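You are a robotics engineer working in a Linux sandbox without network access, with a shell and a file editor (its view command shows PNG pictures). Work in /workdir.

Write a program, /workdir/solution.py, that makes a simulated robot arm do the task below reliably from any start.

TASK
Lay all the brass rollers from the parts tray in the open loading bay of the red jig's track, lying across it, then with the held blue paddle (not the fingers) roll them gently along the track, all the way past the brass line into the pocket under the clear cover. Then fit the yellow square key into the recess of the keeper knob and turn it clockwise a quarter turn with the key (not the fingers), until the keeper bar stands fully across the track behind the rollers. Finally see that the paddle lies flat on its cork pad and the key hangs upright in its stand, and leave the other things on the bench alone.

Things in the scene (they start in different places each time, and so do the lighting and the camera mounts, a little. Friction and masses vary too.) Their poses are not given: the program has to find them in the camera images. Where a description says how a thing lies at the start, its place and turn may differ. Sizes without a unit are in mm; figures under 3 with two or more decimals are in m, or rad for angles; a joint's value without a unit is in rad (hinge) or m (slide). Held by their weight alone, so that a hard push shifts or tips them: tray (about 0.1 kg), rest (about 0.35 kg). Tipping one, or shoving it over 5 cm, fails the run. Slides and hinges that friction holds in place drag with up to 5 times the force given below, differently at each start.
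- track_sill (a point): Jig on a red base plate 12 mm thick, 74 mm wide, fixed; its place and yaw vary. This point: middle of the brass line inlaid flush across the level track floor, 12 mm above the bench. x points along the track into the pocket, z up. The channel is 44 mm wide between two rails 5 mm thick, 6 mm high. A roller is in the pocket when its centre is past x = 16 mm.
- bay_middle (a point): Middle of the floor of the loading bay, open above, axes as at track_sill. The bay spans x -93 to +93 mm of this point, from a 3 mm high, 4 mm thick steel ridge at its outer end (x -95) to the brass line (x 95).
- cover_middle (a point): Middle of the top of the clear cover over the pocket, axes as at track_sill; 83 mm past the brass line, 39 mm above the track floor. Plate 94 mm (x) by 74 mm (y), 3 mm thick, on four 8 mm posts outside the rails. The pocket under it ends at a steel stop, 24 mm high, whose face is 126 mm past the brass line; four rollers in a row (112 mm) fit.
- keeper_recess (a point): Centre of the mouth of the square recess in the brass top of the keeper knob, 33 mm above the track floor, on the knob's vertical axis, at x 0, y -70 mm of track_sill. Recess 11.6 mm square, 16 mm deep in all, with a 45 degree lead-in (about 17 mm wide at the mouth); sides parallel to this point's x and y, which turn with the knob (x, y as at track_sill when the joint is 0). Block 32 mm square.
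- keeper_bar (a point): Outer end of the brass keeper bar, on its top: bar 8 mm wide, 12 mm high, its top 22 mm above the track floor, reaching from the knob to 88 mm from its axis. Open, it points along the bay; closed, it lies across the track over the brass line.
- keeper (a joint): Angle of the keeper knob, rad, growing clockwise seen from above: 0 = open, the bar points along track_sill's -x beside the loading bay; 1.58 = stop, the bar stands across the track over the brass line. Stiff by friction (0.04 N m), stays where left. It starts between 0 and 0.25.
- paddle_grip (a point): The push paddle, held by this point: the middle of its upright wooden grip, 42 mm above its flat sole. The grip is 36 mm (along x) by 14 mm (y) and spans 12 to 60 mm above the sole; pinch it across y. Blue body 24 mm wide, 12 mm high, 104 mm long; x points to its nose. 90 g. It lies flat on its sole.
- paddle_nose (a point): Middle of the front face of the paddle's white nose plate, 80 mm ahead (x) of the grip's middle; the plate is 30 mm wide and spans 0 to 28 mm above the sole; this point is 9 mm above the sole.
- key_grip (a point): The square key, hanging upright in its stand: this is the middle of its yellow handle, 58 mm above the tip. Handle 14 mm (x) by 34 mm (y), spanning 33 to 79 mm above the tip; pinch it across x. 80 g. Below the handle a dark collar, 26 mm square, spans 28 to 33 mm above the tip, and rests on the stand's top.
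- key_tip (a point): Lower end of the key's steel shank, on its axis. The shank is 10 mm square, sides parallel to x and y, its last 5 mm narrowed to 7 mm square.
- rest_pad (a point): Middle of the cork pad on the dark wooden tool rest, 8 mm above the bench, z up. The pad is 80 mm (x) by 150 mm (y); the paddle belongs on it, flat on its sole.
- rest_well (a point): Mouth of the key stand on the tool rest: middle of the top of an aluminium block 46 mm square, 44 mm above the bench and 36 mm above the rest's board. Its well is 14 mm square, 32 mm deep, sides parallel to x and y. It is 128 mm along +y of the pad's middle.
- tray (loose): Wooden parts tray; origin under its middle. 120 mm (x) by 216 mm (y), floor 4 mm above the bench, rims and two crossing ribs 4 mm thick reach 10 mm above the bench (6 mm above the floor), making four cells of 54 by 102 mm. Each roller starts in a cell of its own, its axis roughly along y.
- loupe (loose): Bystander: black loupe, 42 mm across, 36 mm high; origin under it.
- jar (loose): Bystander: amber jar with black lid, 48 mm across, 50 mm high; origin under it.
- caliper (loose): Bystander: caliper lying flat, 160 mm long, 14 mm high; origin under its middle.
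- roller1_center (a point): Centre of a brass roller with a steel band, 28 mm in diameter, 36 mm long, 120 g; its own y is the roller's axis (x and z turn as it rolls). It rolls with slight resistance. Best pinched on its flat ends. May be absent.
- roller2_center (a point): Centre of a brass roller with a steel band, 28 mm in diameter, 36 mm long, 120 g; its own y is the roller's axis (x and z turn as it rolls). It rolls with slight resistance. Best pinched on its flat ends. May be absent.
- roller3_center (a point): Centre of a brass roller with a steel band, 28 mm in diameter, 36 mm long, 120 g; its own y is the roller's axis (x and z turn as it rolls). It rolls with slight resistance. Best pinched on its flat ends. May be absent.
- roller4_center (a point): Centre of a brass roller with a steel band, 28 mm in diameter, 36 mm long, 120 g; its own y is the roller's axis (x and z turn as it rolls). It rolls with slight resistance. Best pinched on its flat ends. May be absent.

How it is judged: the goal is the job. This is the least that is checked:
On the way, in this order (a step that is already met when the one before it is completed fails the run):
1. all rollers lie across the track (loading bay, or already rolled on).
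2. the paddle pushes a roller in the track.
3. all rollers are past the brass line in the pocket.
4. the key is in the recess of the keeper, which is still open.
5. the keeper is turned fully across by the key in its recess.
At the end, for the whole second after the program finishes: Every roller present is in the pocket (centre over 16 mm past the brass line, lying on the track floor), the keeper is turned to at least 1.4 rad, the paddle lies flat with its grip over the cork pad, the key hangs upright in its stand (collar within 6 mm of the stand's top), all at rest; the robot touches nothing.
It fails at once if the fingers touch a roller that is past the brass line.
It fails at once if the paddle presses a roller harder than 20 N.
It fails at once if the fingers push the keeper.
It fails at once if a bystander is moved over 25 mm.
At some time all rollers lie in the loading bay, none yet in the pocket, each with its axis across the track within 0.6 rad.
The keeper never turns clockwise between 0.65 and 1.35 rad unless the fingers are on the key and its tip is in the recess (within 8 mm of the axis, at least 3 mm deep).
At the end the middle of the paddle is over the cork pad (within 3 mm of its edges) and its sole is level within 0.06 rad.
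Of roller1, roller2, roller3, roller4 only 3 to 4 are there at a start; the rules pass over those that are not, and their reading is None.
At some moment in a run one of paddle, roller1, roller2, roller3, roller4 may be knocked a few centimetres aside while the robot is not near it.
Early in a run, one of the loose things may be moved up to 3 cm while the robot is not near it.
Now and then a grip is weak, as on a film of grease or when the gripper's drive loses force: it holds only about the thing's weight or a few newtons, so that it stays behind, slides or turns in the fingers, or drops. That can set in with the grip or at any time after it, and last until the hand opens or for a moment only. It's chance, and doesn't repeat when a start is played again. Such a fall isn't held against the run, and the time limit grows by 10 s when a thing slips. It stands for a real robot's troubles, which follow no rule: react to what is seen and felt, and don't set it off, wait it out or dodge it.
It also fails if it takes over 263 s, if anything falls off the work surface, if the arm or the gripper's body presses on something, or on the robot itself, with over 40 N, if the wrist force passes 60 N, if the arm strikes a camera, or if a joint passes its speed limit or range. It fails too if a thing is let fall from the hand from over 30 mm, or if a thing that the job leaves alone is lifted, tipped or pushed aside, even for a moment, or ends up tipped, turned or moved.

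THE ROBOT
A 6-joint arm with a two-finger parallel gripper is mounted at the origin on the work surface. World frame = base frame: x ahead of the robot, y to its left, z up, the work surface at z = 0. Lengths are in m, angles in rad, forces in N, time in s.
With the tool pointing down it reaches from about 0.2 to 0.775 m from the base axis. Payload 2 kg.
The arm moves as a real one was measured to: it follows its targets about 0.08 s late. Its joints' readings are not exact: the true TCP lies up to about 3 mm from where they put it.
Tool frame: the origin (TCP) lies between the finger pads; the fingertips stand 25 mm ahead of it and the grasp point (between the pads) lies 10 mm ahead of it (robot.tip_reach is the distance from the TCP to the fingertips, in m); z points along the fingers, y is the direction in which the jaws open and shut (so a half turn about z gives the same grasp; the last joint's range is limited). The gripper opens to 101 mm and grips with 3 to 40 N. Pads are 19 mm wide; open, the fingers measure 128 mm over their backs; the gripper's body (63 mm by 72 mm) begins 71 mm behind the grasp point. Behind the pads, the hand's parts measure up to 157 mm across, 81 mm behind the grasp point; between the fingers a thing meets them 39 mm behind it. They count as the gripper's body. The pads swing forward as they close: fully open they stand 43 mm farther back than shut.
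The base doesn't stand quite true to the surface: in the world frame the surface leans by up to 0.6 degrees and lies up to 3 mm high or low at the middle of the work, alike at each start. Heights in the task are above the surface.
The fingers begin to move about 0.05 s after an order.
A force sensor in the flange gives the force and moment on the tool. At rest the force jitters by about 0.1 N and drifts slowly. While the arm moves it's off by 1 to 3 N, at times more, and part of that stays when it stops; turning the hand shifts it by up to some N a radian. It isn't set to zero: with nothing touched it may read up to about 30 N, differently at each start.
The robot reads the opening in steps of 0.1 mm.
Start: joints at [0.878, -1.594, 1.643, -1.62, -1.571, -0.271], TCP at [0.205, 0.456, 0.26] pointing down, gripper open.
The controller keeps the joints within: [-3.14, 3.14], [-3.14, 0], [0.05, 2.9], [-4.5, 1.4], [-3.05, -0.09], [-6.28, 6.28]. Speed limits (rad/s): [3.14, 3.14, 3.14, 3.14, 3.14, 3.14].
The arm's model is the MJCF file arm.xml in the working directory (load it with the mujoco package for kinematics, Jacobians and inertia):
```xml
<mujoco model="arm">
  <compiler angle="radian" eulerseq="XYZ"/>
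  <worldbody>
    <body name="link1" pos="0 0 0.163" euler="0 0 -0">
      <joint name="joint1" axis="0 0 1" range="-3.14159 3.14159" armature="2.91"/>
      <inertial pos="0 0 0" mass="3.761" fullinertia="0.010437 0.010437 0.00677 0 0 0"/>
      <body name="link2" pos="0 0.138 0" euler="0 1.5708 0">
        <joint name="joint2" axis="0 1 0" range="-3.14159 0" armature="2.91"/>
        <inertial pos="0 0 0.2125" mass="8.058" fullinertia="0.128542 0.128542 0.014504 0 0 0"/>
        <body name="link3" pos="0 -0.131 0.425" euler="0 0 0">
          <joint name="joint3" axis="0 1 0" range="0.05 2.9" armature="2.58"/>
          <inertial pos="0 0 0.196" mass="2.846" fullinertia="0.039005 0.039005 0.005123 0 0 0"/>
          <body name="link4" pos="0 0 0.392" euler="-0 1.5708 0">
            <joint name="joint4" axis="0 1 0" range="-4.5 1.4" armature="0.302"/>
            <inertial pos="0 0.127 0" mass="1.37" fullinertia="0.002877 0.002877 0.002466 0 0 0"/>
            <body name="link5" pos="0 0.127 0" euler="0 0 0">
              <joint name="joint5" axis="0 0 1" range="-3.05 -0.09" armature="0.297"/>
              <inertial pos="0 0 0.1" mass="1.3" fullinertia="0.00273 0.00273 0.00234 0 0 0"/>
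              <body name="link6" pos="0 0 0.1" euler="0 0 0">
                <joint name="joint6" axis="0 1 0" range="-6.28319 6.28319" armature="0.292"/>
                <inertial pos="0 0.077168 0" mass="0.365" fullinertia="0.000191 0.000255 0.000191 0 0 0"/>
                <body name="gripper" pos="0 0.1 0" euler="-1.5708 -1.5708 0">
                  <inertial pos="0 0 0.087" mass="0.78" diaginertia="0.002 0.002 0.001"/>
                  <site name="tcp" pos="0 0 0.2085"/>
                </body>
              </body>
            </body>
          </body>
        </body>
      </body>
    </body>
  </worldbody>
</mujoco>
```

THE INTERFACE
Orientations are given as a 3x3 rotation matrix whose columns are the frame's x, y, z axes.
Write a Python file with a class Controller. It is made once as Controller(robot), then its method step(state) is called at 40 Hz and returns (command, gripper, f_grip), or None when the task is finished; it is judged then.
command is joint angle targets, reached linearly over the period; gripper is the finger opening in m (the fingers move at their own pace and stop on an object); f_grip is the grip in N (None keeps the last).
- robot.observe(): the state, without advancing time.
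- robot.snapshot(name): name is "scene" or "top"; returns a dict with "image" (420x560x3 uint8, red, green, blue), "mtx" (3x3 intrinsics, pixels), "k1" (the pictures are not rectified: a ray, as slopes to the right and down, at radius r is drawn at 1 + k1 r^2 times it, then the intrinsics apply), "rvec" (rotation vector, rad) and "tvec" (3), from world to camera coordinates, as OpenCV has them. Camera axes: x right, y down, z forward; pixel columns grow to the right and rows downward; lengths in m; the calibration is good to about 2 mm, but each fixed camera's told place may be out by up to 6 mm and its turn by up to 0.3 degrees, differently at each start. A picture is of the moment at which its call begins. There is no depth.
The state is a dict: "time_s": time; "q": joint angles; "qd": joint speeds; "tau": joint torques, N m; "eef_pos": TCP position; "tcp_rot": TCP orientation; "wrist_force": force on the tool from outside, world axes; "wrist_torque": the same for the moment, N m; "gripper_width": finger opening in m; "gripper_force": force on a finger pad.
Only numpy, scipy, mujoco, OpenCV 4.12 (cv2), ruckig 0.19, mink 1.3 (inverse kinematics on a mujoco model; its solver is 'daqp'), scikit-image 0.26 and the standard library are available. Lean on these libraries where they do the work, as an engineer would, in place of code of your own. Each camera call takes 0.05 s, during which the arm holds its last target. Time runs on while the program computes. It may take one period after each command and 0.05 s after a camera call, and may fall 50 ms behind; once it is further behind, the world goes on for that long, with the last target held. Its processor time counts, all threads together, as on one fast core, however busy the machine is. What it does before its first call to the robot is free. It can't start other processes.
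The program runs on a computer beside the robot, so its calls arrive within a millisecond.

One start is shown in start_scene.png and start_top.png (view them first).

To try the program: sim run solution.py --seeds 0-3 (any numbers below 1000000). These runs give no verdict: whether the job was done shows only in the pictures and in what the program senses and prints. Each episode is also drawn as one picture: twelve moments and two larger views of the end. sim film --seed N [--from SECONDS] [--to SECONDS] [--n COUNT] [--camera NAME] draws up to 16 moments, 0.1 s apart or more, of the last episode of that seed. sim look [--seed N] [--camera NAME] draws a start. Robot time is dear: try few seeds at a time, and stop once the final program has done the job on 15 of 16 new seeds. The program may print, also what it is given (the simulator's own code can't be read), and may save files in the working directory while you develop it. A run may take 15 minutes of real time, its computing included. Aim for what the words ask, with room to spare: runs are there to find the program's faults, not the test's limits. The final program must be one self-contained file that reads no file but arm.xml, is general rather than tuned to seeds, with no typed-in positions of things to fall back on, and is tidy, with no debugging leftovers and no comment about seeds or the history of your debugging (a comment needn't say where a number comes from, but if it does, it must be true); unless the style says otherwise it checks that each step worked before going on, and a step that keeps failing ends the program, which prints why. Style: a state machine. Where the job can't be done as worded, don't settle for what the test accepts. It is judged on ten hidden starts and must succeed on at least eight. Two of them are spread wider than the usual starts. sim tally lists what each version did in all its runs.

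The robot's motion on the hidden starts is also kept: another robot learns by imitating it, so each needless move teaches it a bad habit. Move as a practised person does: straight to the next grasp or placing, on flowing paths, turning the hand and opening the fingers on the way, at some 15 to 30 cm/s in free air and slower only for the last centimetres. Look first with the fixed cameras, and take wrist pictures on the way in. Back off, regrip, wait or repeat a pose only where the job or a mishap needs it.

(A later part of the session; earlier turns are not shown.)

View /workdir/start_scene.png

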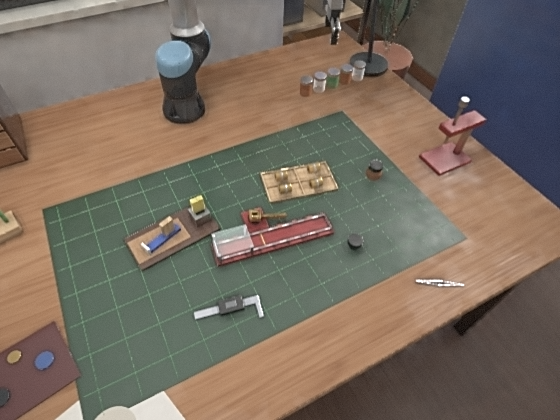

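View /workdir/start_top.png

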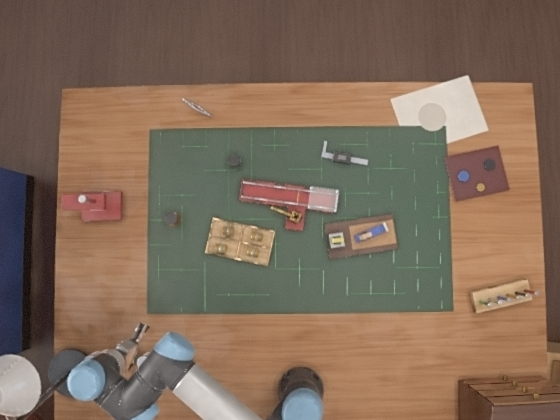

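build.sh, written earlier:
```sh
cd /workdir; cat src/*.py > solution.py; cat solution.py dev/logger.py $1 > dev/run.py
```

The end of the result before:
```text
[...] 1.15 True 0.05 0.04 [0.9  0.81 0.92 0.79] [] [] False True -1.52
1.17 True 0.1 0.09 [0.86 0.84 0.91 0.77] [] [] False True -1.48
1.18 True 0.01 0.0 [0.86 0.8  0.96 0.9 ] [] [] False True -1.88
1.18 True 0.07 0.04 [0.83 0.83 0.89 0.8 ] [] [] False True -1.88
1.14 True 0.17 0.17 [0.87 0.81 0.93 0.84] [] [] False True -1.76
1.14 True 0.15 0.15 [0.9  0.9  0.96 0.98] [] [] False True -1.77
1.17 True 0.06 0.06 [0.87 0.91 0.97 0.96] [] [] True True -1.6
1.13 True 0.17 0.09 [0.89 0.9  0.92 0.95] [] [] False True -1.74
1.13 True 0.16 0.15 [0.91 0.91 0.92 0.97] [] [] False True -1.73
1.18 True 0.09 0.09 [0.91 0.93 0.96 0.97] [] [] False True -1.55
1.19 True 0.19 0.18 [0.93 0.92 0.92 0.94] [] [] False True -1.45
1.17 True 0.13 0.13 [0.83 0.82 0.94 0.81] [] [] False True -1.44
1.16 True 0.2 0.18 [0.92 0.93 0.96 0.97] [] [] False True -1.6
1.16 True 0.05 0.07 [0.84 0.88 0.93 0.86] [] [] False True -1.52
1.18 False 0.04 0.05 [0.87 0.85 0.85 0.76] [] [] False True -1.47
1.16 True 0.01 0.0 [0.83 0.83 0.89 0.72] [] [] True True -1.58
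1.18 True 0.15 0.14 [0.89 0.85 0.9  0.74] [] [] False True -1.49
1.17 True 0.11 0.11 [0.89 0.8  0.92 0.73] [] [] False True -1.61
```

```bash
cd /workdir; python - <<'E'
p='src/2_scene.py';s=open(p).read()
s=s.replace('''    drawn = blur(cv2.resize(drawn, free.shape[::-1], interpolation=cv2.INTER_AREA), 1.2) * free
    seen = kind.tint(image[..., 1], image[..., 2]) * free
''','''    drawn = cv2.resize(drawn, free.shape[::-1], interpolation=cv2.INTER_AREA)
    seen = kind.tint(image[..., 1], image[..., 2]) * free * (blur(drawn, 3) > 0.02)
    drawn = blur(drawn, 1.2) * free
''')
s=s.replace("min(likeness(view, kind, T) for view in views) < 0.8","min(likeness(view, kind, T) for view in views) < 0.72")
open(p,'w').write(s)
E
dev/py dev/t7.py | cut -c1-50 | sed -n '2p;5p;8p;21,24p'; dev/py - <<'E'
from util import *
d=caps()[20];S=Scene(ARM);S.update({n:d[n][0] for n in ('top','scene')},d['st']['q'],.1)
S.discover();print(S.count,[apply(inverse(S.tray),r.T[:3,3])*1e3 for r in S.loose]);v=S.views['top']
p,im,s=S.pattern.scores(v,np.r_[S.tray[:2,3],.022],(.09,.14))
sheet([overlay(v.camera,d['top'][0]['image'],[(ROLLER,r.T) for r in S.loose],5,25),cv2.resize(np.dstack([s.max(0)*4]*3).transpose(1,0,2)[::-1,::-1],None,fx=5,fy=5)],2,'/tmp/a.png')
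E
```

View /tmp/a.png

```text
1.19 True 0.09 0.09 [0.9  0.83 0.97 0.79] [] [] Fa
1.13 True 0.06 0.05 [0.87 0.78 0.91 0.86] [] [] Fa
1.18 True 0.1 0.09 [0.86 0.84 0.91 0.77] [] [] Fal
1.14 False 0.04 0.05 [0.87 0.85 0.86 0.76] [] [] F
1.15 True 0.01 0.0 [0.83 0.83 0.89 0.72] [] [] Tru
1.18 True 0.15 0.14 [0.89 0.85 0.9  0.74] [] [] Fa
1.16 True 0.11 0.11 [0.89 0.8  0.92 0.73] [] [] Fa
4 [array([-30.24, -53.51,  18.  ]), array([ 32.93, -60.37,  18.  ]), array([-29.07,  47.83,  18.  ]), array([-69.99,  62.92,  18.  ])]
```

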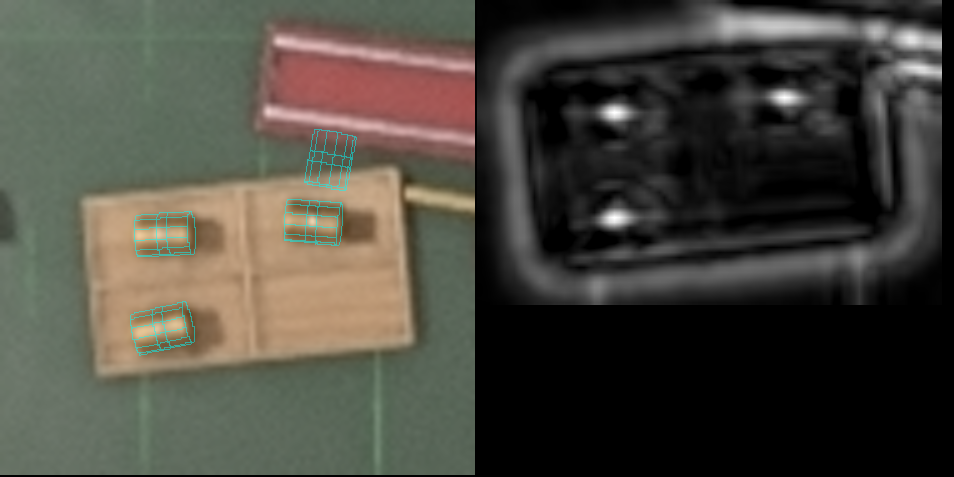

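```bash
cd /workdir; python - <<'E'
p='src/2_scene.py';s=open(p).read()
a=s.index("    def unchanged(");b=s.index("        if not allowed.any():")
s=s[:a]+'''    def sameness(self, roller):
        """How nearly a camera sees the roller as it did before, up to 1."""
        return max((np.corrcoef(self.views[name].image[square][..., 0].ravel(), before.ravel())[0, 1]
                    for name, (square, before) in roller.looks.items() if self.views[name].free[square].mean() > 0.95),
                   default=0.0)

    def rollers_in_tray(self, most):
        """The rollers that the top view shows in the tray."""
        top = self.views["top"]
        reach = np.abs(apply(self.tray, TRAY.corners) - self.tray[:3, 3]).max(0)[:2]
        points, image, scores = self.pattern.scores(top, np.r_[self.tray[:2, 3], 0.022], reach)
        allowed = np.all(np.abs(apply(inverse(self.tray), points)[..., :2]) < (0.05, 0.098), axis=-1)
        allowed &= top.sample(cv2.erode(top.free, np.ones((13, 13))), points) > 0
'''+s[b:]
a=s.index("        top, wanted = self.views");b=s.index("    def missing(")
s=s[:a]+'''        top, wanted = self.views["top"], self.count - len(self.track)
        sameness = [self.sameness(roller) for roller in self.loose]
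        for roller, same in zip(self.loose, sameness):
            roller.sure = same > 0.8
        if len(self.loose) == wanted and min(sameness, default=1) > 0.92:
            return
        self.follow_tray()
        remembered, self.loose = self.loose, self.rollers_in_tray(wanted)
        for roller in sorted(remembered, key=lambda r: not r.sure):
            is_new = all(apart(roller.T, other.T) > 0.02 for other in self.loose)
            if is_new and len(self.loose) < wanted and (roller.sure or not top.shows(roller.T[:3, 3], 0.025)):
                self.loose.append(roller)
        if everywhere and self.missing() > 0:
            self.loose += self.stray_rollers(self.missing())

'''+s[b:]
s=s.replace('''        self.tray, _ = fit_flat(list(self.views.values()), TRAY, self.tray, (6, 6) + FROM_FAR)''','''        views = [max(self.views.values(), key=lambda v: v.free[v.around(self.tray[:3, 3], 0.11)].mean())]
        if apart(fit_flat(views, TRAY, self.tray, (3,))[0], self.tray) > 0.002:
            self.tray, _ = fit_flat(views, TRAY, self.tray, (5, 5, 3, 3, 3, 1.5, 0, 0))''')
s=s.replace('''def likeness(''','''def tinted(kind, image):
    """How much each pixel looks like the thing's telling colour, however bright it is."""
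    scale = 140 / (image[..., 0] + 20)
    return kind.tint(image[..., 1] * scale, image[..., 2] * scale)


def likeness(''')
s=s.replace("kind.tint(image[..., 1], image[..., 2]) * free","tinted(kind, image) * free").replace("kind.tint(view.image[..., 1], view.image[..., 2])","tinted(kind, view.image)")
open(p,'w').write(s)
p='src/3_ctrl.py';s=open(p).read()
s=s.replace('''            scene.read_loose()
            if scene.missing() > 0:
                scene.follow_tray()
                scene.read_loose(everywhere=True)
''','''            scene.read_loose(everywhere=True)
''')
open(p,'w').write(s)
E
dev/py dev/t7.py | cut -c1-50; sh dev/build.sh; time sim run dev/run.py --seeds 0-3
```

```text
1.21 True 0.02 0.01 [0.9  0.93 0.89 0.93] [] [] Fa
1.22 True 0.09 0.09 [0.89 0.86 0.91 0.83] [] [] Fa
1.28 True 0.11 0.11 [0.87 0.87 0.87 0.93] [] [] Fa
1.28 True 0.06 0.06 [0.86 0.83 0.89 0.93] [] [] Fa
1.28 True 0.06 0.05 [0.87 0.81 0.87 0.9 ] [] [] Fa
1.38 True 0.18 0.17 [0.9  0.91 0.88 0.94] [] [] Fa
1.3 True 0.05 0.04 [0.9  0.84 0.85 0.88] [] [] Fal
1.31 True 0.1 0.09 [0.87 0.89 0.85 0.87] [] [] Fal
1.39 True 0.01 0.0 [0.86 0.83 0.89 0.91] [] [] Fal
1.38 True 0.07 0.04 [0.84 0.85 0.84 0.84] [] [] Fa
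1.35 True 0.17 0.17 [0.87 0.83 0.88 0.84] [] [] Fa
1.37 True 0.15 0.15 [0.9  0.91 0.87 0.95] [] [] Fa
1.36 True 0.06 0.05 [0.88 0.93 0.91 0.93] [] [] Tr
1.27 True 0.17 0.09 [0.89 0.91 0.87 0.94] [] [] Fa
1.29 True 0.16 0.15 [0.91 0.92 0.88 0.95] [] [] Fa
1.26 True 0.09 0.09 [0.91 0.94 0.9  0.96] [] [] Fa
1.32 True 0.19 0.18 [0.93 0.93 0.87 0.94] [] [] Fa
1.24 True 0.13 0.13 [0.84 0.86 0.87 0.89] [] [] Fa
1.25 True 0.2 0.18 [0.92 0.94 0.89 0.95] [] [] Fal
1.26 True 0.05 0.07 [0.85 0.9  0.88 0.9 ] [] [] Fa
1.25 True 0.04 0.05 [0.88 0.88 0.8  0.83] [] [] Fa
1.26 True 0.01 0.0 [0.83 0.87 0.84 0.82] [] [] Tru
1.26 True 0.15 0.14 [0.9  0.89 0.84 0.89] [] [] Fa
1.22 True 0.11 0.11 [0.88 0.83 0.87 0.84] [] [] Fa
seed 0: ran (63.54 s, 1.99 s of it while the program computed)
  peaks (forces smoothed over 0.04 s; joint_speed as a share of its limit): {'wrist_N': 12.45, 'joint_speed': 0.6}
  printed:
    id 1799223694672943295
    [  16.2 s] pick_roller: the fingers closed to 39 mm, not on the roller
    [  42.5 s] the paddle has moved in the fingers
    [  47.7 s] a roller has come back out of the pocket
       press_in short 0.0 shift [0. 0.] 1.6 s
    [  56.8 s] a roller has come back out of the pocket
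       press_in short 0.0 shift [-0.05 -0.38] 1.6 s
    [  62.0 s] stopped: the fingers can't get at the key
    first_look@0 first_approach@1 pickR@4 layR@6 pickR@8 layR@11 pickR@13 recover@16 survey@17 pickR@18 layR@20 pickR@22 layR@24 pickR@27 layR@30 pick_paddle@33 push@35 return_paddle@41 pick_key@44 insert_key@46 return_key@48 survey@51 pick_key@53 insert_key@55 return_key@57 survey@61 end@62
       end: keeper 0.09 track [33, 60, 87, 114] paddle [-0.09 24.98 42.  ]
seed 1: stopped at 91.75 s: the program stopped with an error, or used up its computing time (91.75 s, 2.4 s of it while the program computed)
  peaks (forces smoothed over 0.04 s; joint_speed as a share of its limit): {'wrist_N': 25.97, 'joint_speed': 0.57}
  printed:
    Traceback (most recent call last):
      File "/workdir/dev/run.py", line 1732, in step
        r=super().step(st); w=s._where()
      File "/workdir/dev/run.py", line 1145, in step
        next(self.script)
        ~~~~^^^^^^^^^^^^^
      File "/workdir/dev/run.py", line 1165, in run
        state = yield from state()
                ^^^^^^^^^^^^^^^^^^
      File "/workdir/dev/run.py", line 1489, in pick_paddle
        yield from self.close_on(grasp)
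      File "/workdir/dev/run.py", line 1340, in close_on
        self.look()
        ~~~~~~~~~^^
      File "/workdir/dev/run.py", line 1183, in look
        self.scene.update(shots, state["q"], state["gripper_width"])
        ~~~~~~~~~~~~~~~~~^^^^^^^^^^^^^^^^^^^^^^^^^^^^^^^^^^^^^^^^^^^
      File "/workdir/dev/run.py", line 1715, in update
        s._put('look',dict(t=s.state['time_s'],cur=s._where(),q=q,w=w,shots=shots,held=s.held and s.held.kind.name,grasp=s.in_hand,bel=s._bel())); upd(shots,q,w)
        ~~~~~~^^^^^^^^^^^^^^^^^^^^^^^^^^^^^^^^^^^^^^^^^^^^^^^^^^^^^^^^^^^^^^^^^^^^^^^^^^^^^^^^^^^^^^^^^^^^^^^^^^^^^^^^^^^^^^^^^^^^^^^^^^^^^^^^^^^
      File "/workdir/dev/run.py", line 1719, in _put
        def _put(s,k,v): _pk.dump((k,v),s._f); s._f.flush()
                         ~~~~~~~~^^^^^^^^^^^^
    OSError: [Errno 27] File too large
    id 1799223694781848273
    [  16.8 s] pick_roller: the fingers closed to 35 mm, not on the roller
    [  32.3 s] pick_roller: the fingers closed to 35 mm, not on the roller
    [  36.8 s] pick_roller: the fingers closed to 27 mm, not on the roller
    [  43.2 s] the roller touched down 24 mm early
    [  50.9 s] the paddle has moved in the fingers
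    [  57.7 s] the paddle has moved in the fingers
    [  63.5 s] push: the grip on the paddle gave way
    [  65.8 s] the paddle has moved in the fingers
    [  72.7 s] the paddle has moved in the fingers
    [  79.5 s] the paddle has moved in the fingers
    [  86.3 s] the paddle has moved in the fingers
seed 2: ran (69.03 s, 2.17 s of it while the program computed)
  peaks (forces smoothed over 0.04 s; joint_speed as a share of its limit): {'wrist_N': 18.53, 'joint_speed': 0.63}
  printed:
    id 1799223694603729516
    [  27.4 s] pick_roller: the fingers closed to 42 mm, not on the roller
    [  40.4 s] pick_roller: the fingers closed to 41 mm, not on the roller
    [  55.8 s] the paddle has moved in the fingers
    [  60.8 s] pick_roller: the fingers closed to 35 mm, not on the roller
    [  65.8 s] pick_roller: the fingers closed to 0 mm, not on the roller
    [  67.6 s] stopped: pick_roller doesn't get the job any further
    first_look@0 first_approach@1 pickR@4 layR@6 pickR@8 layR@11 pickR@13 layR@16 pickR@19 layR@22 pickR@24 recover@27 survey@28 pickR@29 layR@32 pick_paddle@34 pickR@37 recover@40 survey@41 pickR@42 layR@44 pick_paddle@46 push@48 return_paddle@54 pickR@57 recover@61 survey@61 pickR@63 recover@66 survey@66 end@68
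       end: keeper 0.11 track [-34, 7, 61, 114] paddle [ 0.03 24.9  42.  ]
seed 3: ran (84.98 s, 2.02 s of it while the program computed)
  peaks (forces smoothed over 0.04 s; joint_speed as a share of its limit): {'wrist_N': 16.55, 'joint_speed': 0.61}
  printed:
    id 1799223694635333949
    [  15.9 s] pick_roller: the fingers closed to 35 mm, not on the roller
    [  29.4 s] pick_roller: the fingers closed to 41 mm, not on the roller
    [  40.2 s] the paddle has moved in the fingers
    [  44.1 s] the paddle has moved in the fingers
    [  48.5 s] the paddle has moved in the fingers
    [  49.5 s] push: the paddle came down on something
    [  56.1 s] the paddle has moved in the fingers
    [  57.1 s] push: the paddle came down on something
       press_in short 0.0 shift [0.31 0.  ] 0.9 s
       turned, keeper 1.58 shift [ 0.01 -0.47]
       press_in short 0.0 shift [0. 0.] 1.5 s
    [  83.5 s] done: 3 rollers are in the pocket, the keeper is closed and the tools are back
    first_look@0 first_approach@1 pickR@4 layR@6 pickR@8 layR@11 pickR@13 recover@16 survey@16 pickR@18 layR@20 pickR@21 layR@24 pickR@26 recover@29 survey@30 pickR@31 layR@34 pick_paddle@36 push@39 return_paddle@42 pick_paddle@45 push@47 recover@50 return_paddle@50 pick_paddle@53 push@55 recover@57 return_paddle@58 pick_paddle@61 push@62 return_paddle@67 pick_key@70 insert_key@72 turn_key@76 return_key@79 final_check@83 end@84
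       end: keeper 1.58 track [60, 87, 114] paddle [-1.4  25.01 42.  ]
seed 0 drawn, picture: /workdir/pics/film_36_0.png
seed 1 drawn, picture: /workdir/pics/film_36_1.png
seed 2 drawn, picture: /workdir/pics/film_36_2.png
seed 3 drawn, picture: /workdir/pics/film_36_3.png
4 run

real	1m49.785s
user	0m0.024s
sys	0m0.004s
```

```bash
cd /workdir; wc -l src/*; cat > dev/looks.py <<'E'
from util2 import *
R=read(int(sys.argv[1]));ims=[];t0,t1=float(sys.argv[2]),float(sys.argv[3]);k=float(sys.argv[4]) if len(sys.argv)>4 else 2.2
for i,L in enumerate(R['look']):
  if t0<=L['t']<=t1:
    S=scene_at(R,i);print(i,round(L['t'],1),L['cur'],'keeper %.2f'%S.keeper,[(round(T[0,3]*1e3),round(T[1,3]*1e3),round(float(heading(T)),2)) for T in S.track],[(*np.round(r.T[:3,3]*1e3).tolist(),round(float(heading(r.T)),2)) for r in S.loose])
    for n,v in S.views.items():
        im=rgb(R,i,n);c=v.camera.project(np.array([.55,0,0.03])).astype(int);w=(c[0]-125,c[1]-75,c[0]+125,c[1]+65)
        im=cv2.resize(im[w[1]:w[3],w[0]:w[2]],None,fx=k,fy=k,interpolation=cv2.INTER_CUBIC)
        it=[(Shape(drum(14,18,BRASS,0),plain=True),T) for T in S.roller_poses()]+[(PADDLE,S.paddle),(SEATED_KEY,S.key),(KEEPER,S.knob()),(Shape(box(-60,60,-108,108,9,10,WOOD,-1),plain=True),S.tray)]
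        l=cv2.resize(draw(v.camera,it,w),im.shape[1::-1],interpolation=cv2.INTER_NEAREST_EXACT);e=(l!=np.roll(l,1,0))|(l!=np.roll(l,1,1));im[e]=im[e]*.4+np.array([0,150,150])
        cv2.putText(im,'%d %.1f %s'%(i,L['t'],L['cur']),(3,14),0,.5,(255,255,0));ims.append(im)
sheet(ims,4,'/tmp/a.png')
E
dev/py dev/looks.py 1799223694603729516 18 62; dev/py -c "
from util2 import *
trace(read(1799223694672943295),15.2,16.3,2)"
```

View /tmp/a.png

```text
  527 src/1_base.py
  517 src/2_scene.py
  660 src/3_ctrl.py
 1704 total
7 18.4 lay_roller keeper 0.11 [(-77, 1, 0.08), (-50, 0, 0.02), (-111, 0, 0.0)] []
8 21.3 pick_roller keeper 0.11 [(-108, 2, -0.02), (-81, 1, 0.46), (-52, -1, 0.01)] []
9 24.3 lay_roller keeper 0.11 [(-108, 2, -0.02), (-52, -1, 0.01), (-142, 0, 0.0)] []
10 27.0 pick_roller keeper 0.11 [(-108, 2, -0.02), (-52, -1, 0.01), (-142, 0, 0.0)] []
11 29.1 survey keeper 0.11 [(-108, 2, -0.02), (-52, -1, 0.01), (-142, 0, 0.0)] []
12 32.0 pick_roller keeper 0.11 [(-108, 2, -0.02), (-52, -1, 0.01), (-142, 0, 0.0)] []
13 33.7 lay_roller keeper 0.11 [(-108, 2, -0.02), (-52, -1, 0.01), (-142, 0, 0.0), (-22, 0, 0.0)] []
14 36.2 pick_paddle keeper 0.11 [(-145, 1, -0.45), (-118, -1, -0.03), (-91, 1, 0.02), (-27, 0, 0.01)] []
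15 36.5 pick_paddle keeper 0.11 [(-118, -1, -0.03), (-91, 1, 0.02), (-27, 0, 0.01)] []
16 40.0 pick_roller keeper 0.11 [(-118, -1, -0.03), (-91, 1, 0.02), (-27, 0, 0.01)] []
17 42.2 survey keeper 0.11 [(-118, -1, -0.03), (-91, 1, 0.02), (-27, 0, 0.01)] []
18 44.1 pick_roller keeper 0.11 [(-118, -1, -0.03), (-91, 1, 0.02), (-27, 0, 0.01)] []
19 45.8 lay_roller keeper 0.11 [(-118, -1, -0.03), (-91, 1, 0.02), (-27, 0, 0.01), (-152, 0, 0.0)] []
20 48.1 pick_paddle keeper 0.11 [(-151, -1, 0.03), (-119, -3, 0.01), (-92, 1, -0.01), (-27, 0, -0.0)] []
21 49.8 push keeper 0.11 [(-151, -1, 0.03), (-119, -3, 0.01), (-92, 1, -0.01), (-27, 0, -0.0)] []
22 55.8 return_paddle keeper 0.11 [(-151, -1, 0.03), (-119, -3, 0.01), (-92, 1, -0.01), (-27, 0, -0.0)] []
23 56.9 return_paddle keeper 0.11 [(7, 0, 0.0), (61, 0, 0.0), (114, 0, 0.0)] []
24 60.4 pick_roller keeper 0.11 [(7, 0, 0.0), (61, 0, 0.0), (114, 0, 0.0)] []
15.22 pick_roller [672.37  28.21  51.92] [1.17 0.  ] [-0.   -0.01  2.81] [0. 0. 0. 0. 0. 0.] 46.0 0.0
15.28 pick_roller [672.37  28.21  50.42] [1.17 0.  ] [ 0.   -0.    2.81] [ 0.2  -0.25 -0.54 -0.   -0.01 -0.  ] 46.0 0.0
15.32 pick_roller [672.37  28.21  48.92] [1.17 0.  ] [-0.    0.01  2.8 ] [-0.28  0.   -0.67  0.01 -0.   -0.  ] 46.0 0.0
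15.38 pick_roller [672.37  28.21  47.42] [1.17 0.  ] [ 0.   -0.    2.81] [ 0.14 -0.68 -0.65 -0.02 -0.01  0.01] 46.0 0.0
15.43 pick_roller [672.37  28.21  45.92] [1.17 0.  ] [-0.01  0.    2.8 ] [ 0.48 -0.16 -0.4   0.   -0.02  0.  ] 46.0 0.0
15.47 pick_roller [672.37  28.21  44.52] [1.17 0.  ] [-0.    0.01  2.7 ] [-0.46 -0.24 -0.55  0.    0.02  0.  ] 46.0 0.0
15.53 pick_roller [672.37  28.21  43.63] [1.17 0.  ] [-0.01  0.01  2.12] [-0.45 -0.39 -0.76  0.02  0.04 -0.  ] 46.0 0.1
15.57 pick_roller [672.37  28.21  43.32] [1.17 0.  ] [-0.05  0.03  1.14] [-0.02 -0.69 -0.27  0.05  0.04  0.  ] 46.0 0.1
15.62 pick_roller [672.37  28.21  43.31] [1.17 0.  ] [-0.08  0.04  0.33] [ 0.86  0.28 -0.54  0.06  0.03 -0.01] 46.0 0.1
15.68 pick_roller [672.37  28.21  43.31] [1.17 0.  ] [-0.08  0.04  0.01] [ 0.85  0.15 -0.52  0.07  0.02 -0.01] 46.0 0.1
15.72 pick_roller [672.37  28.21  43.31] [1.17 0.  ] [-0.05  0.04 -0.03] [ 0.71  0.25 -0.43  0.07  0.02 -0.01] 46.0 0.1
15.78 pick_roller [672.37  28.21  43.31] [1.17 0.  ] [-0.03  0.04 -0.02] [ 0.31  0.74 -0.6   0.12  0.05 -0.01] 41.0 0.5
15.93 pick_roller [672.37  28.21  43.31] [1.17 0.  ] [ 0.25 -0.03  0.41] [ 0.13  0.19  2.63  0.02  0.01 -0.  ] 39.2 17.5
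15.97 pick_roller [672.37  28.21  43.31] [1.17 0.  ] [ 0.25 -0.03  0.4 ] [-0.01  0.39  2.85  0.02  0.01 -0.01] 39.2 17.5
16.02 pick_roller [672.37  28.21  43.31] [1.17 0.  ] [ 0.17 -0.02  0.32] [ 0.45 -0.   -1.12  0.1  -0.   -0.  ] 41.3 0.2
16.07 pick_roller [672.37  28.21  43.31] [1.17 0.  ] [ 0.02 -0.    0.08] [ 0.26 -0.01 -0.56 -0.   -0.02  0.  ] 45.7 0.0
16.12 pick_roller [672.37  28.21  43.31] [1.17 0.  ] [ 0.   -0.    0.03] [ 0.42  0.07 -0.91  0.01 -0.01 -0.01] 46.0 0.0
16.18 pick_roller [672.37  28.21  43.31] [1.17 0.  ] [-0.01  0.    0.01] [ 0.18  0.05 -0.62  0.01 -0.02 -0.  ] 46.0 0.0
16.23 pick_roller [672.37  28.21  43.31] [1.17 0.  ] [ 0.01 -0.    0.02] [ 0.34  0.09 -0.82  0.01 -0.02 -0.01] 46.0 0.0
16.27 recover [672.37  28.21  43.31] [1.17 0.  ] [ 0.   -0.    0.01] [ 0.23  0.06 -0.59  0.   -0.02 -0.01] 46.0 0.0
```

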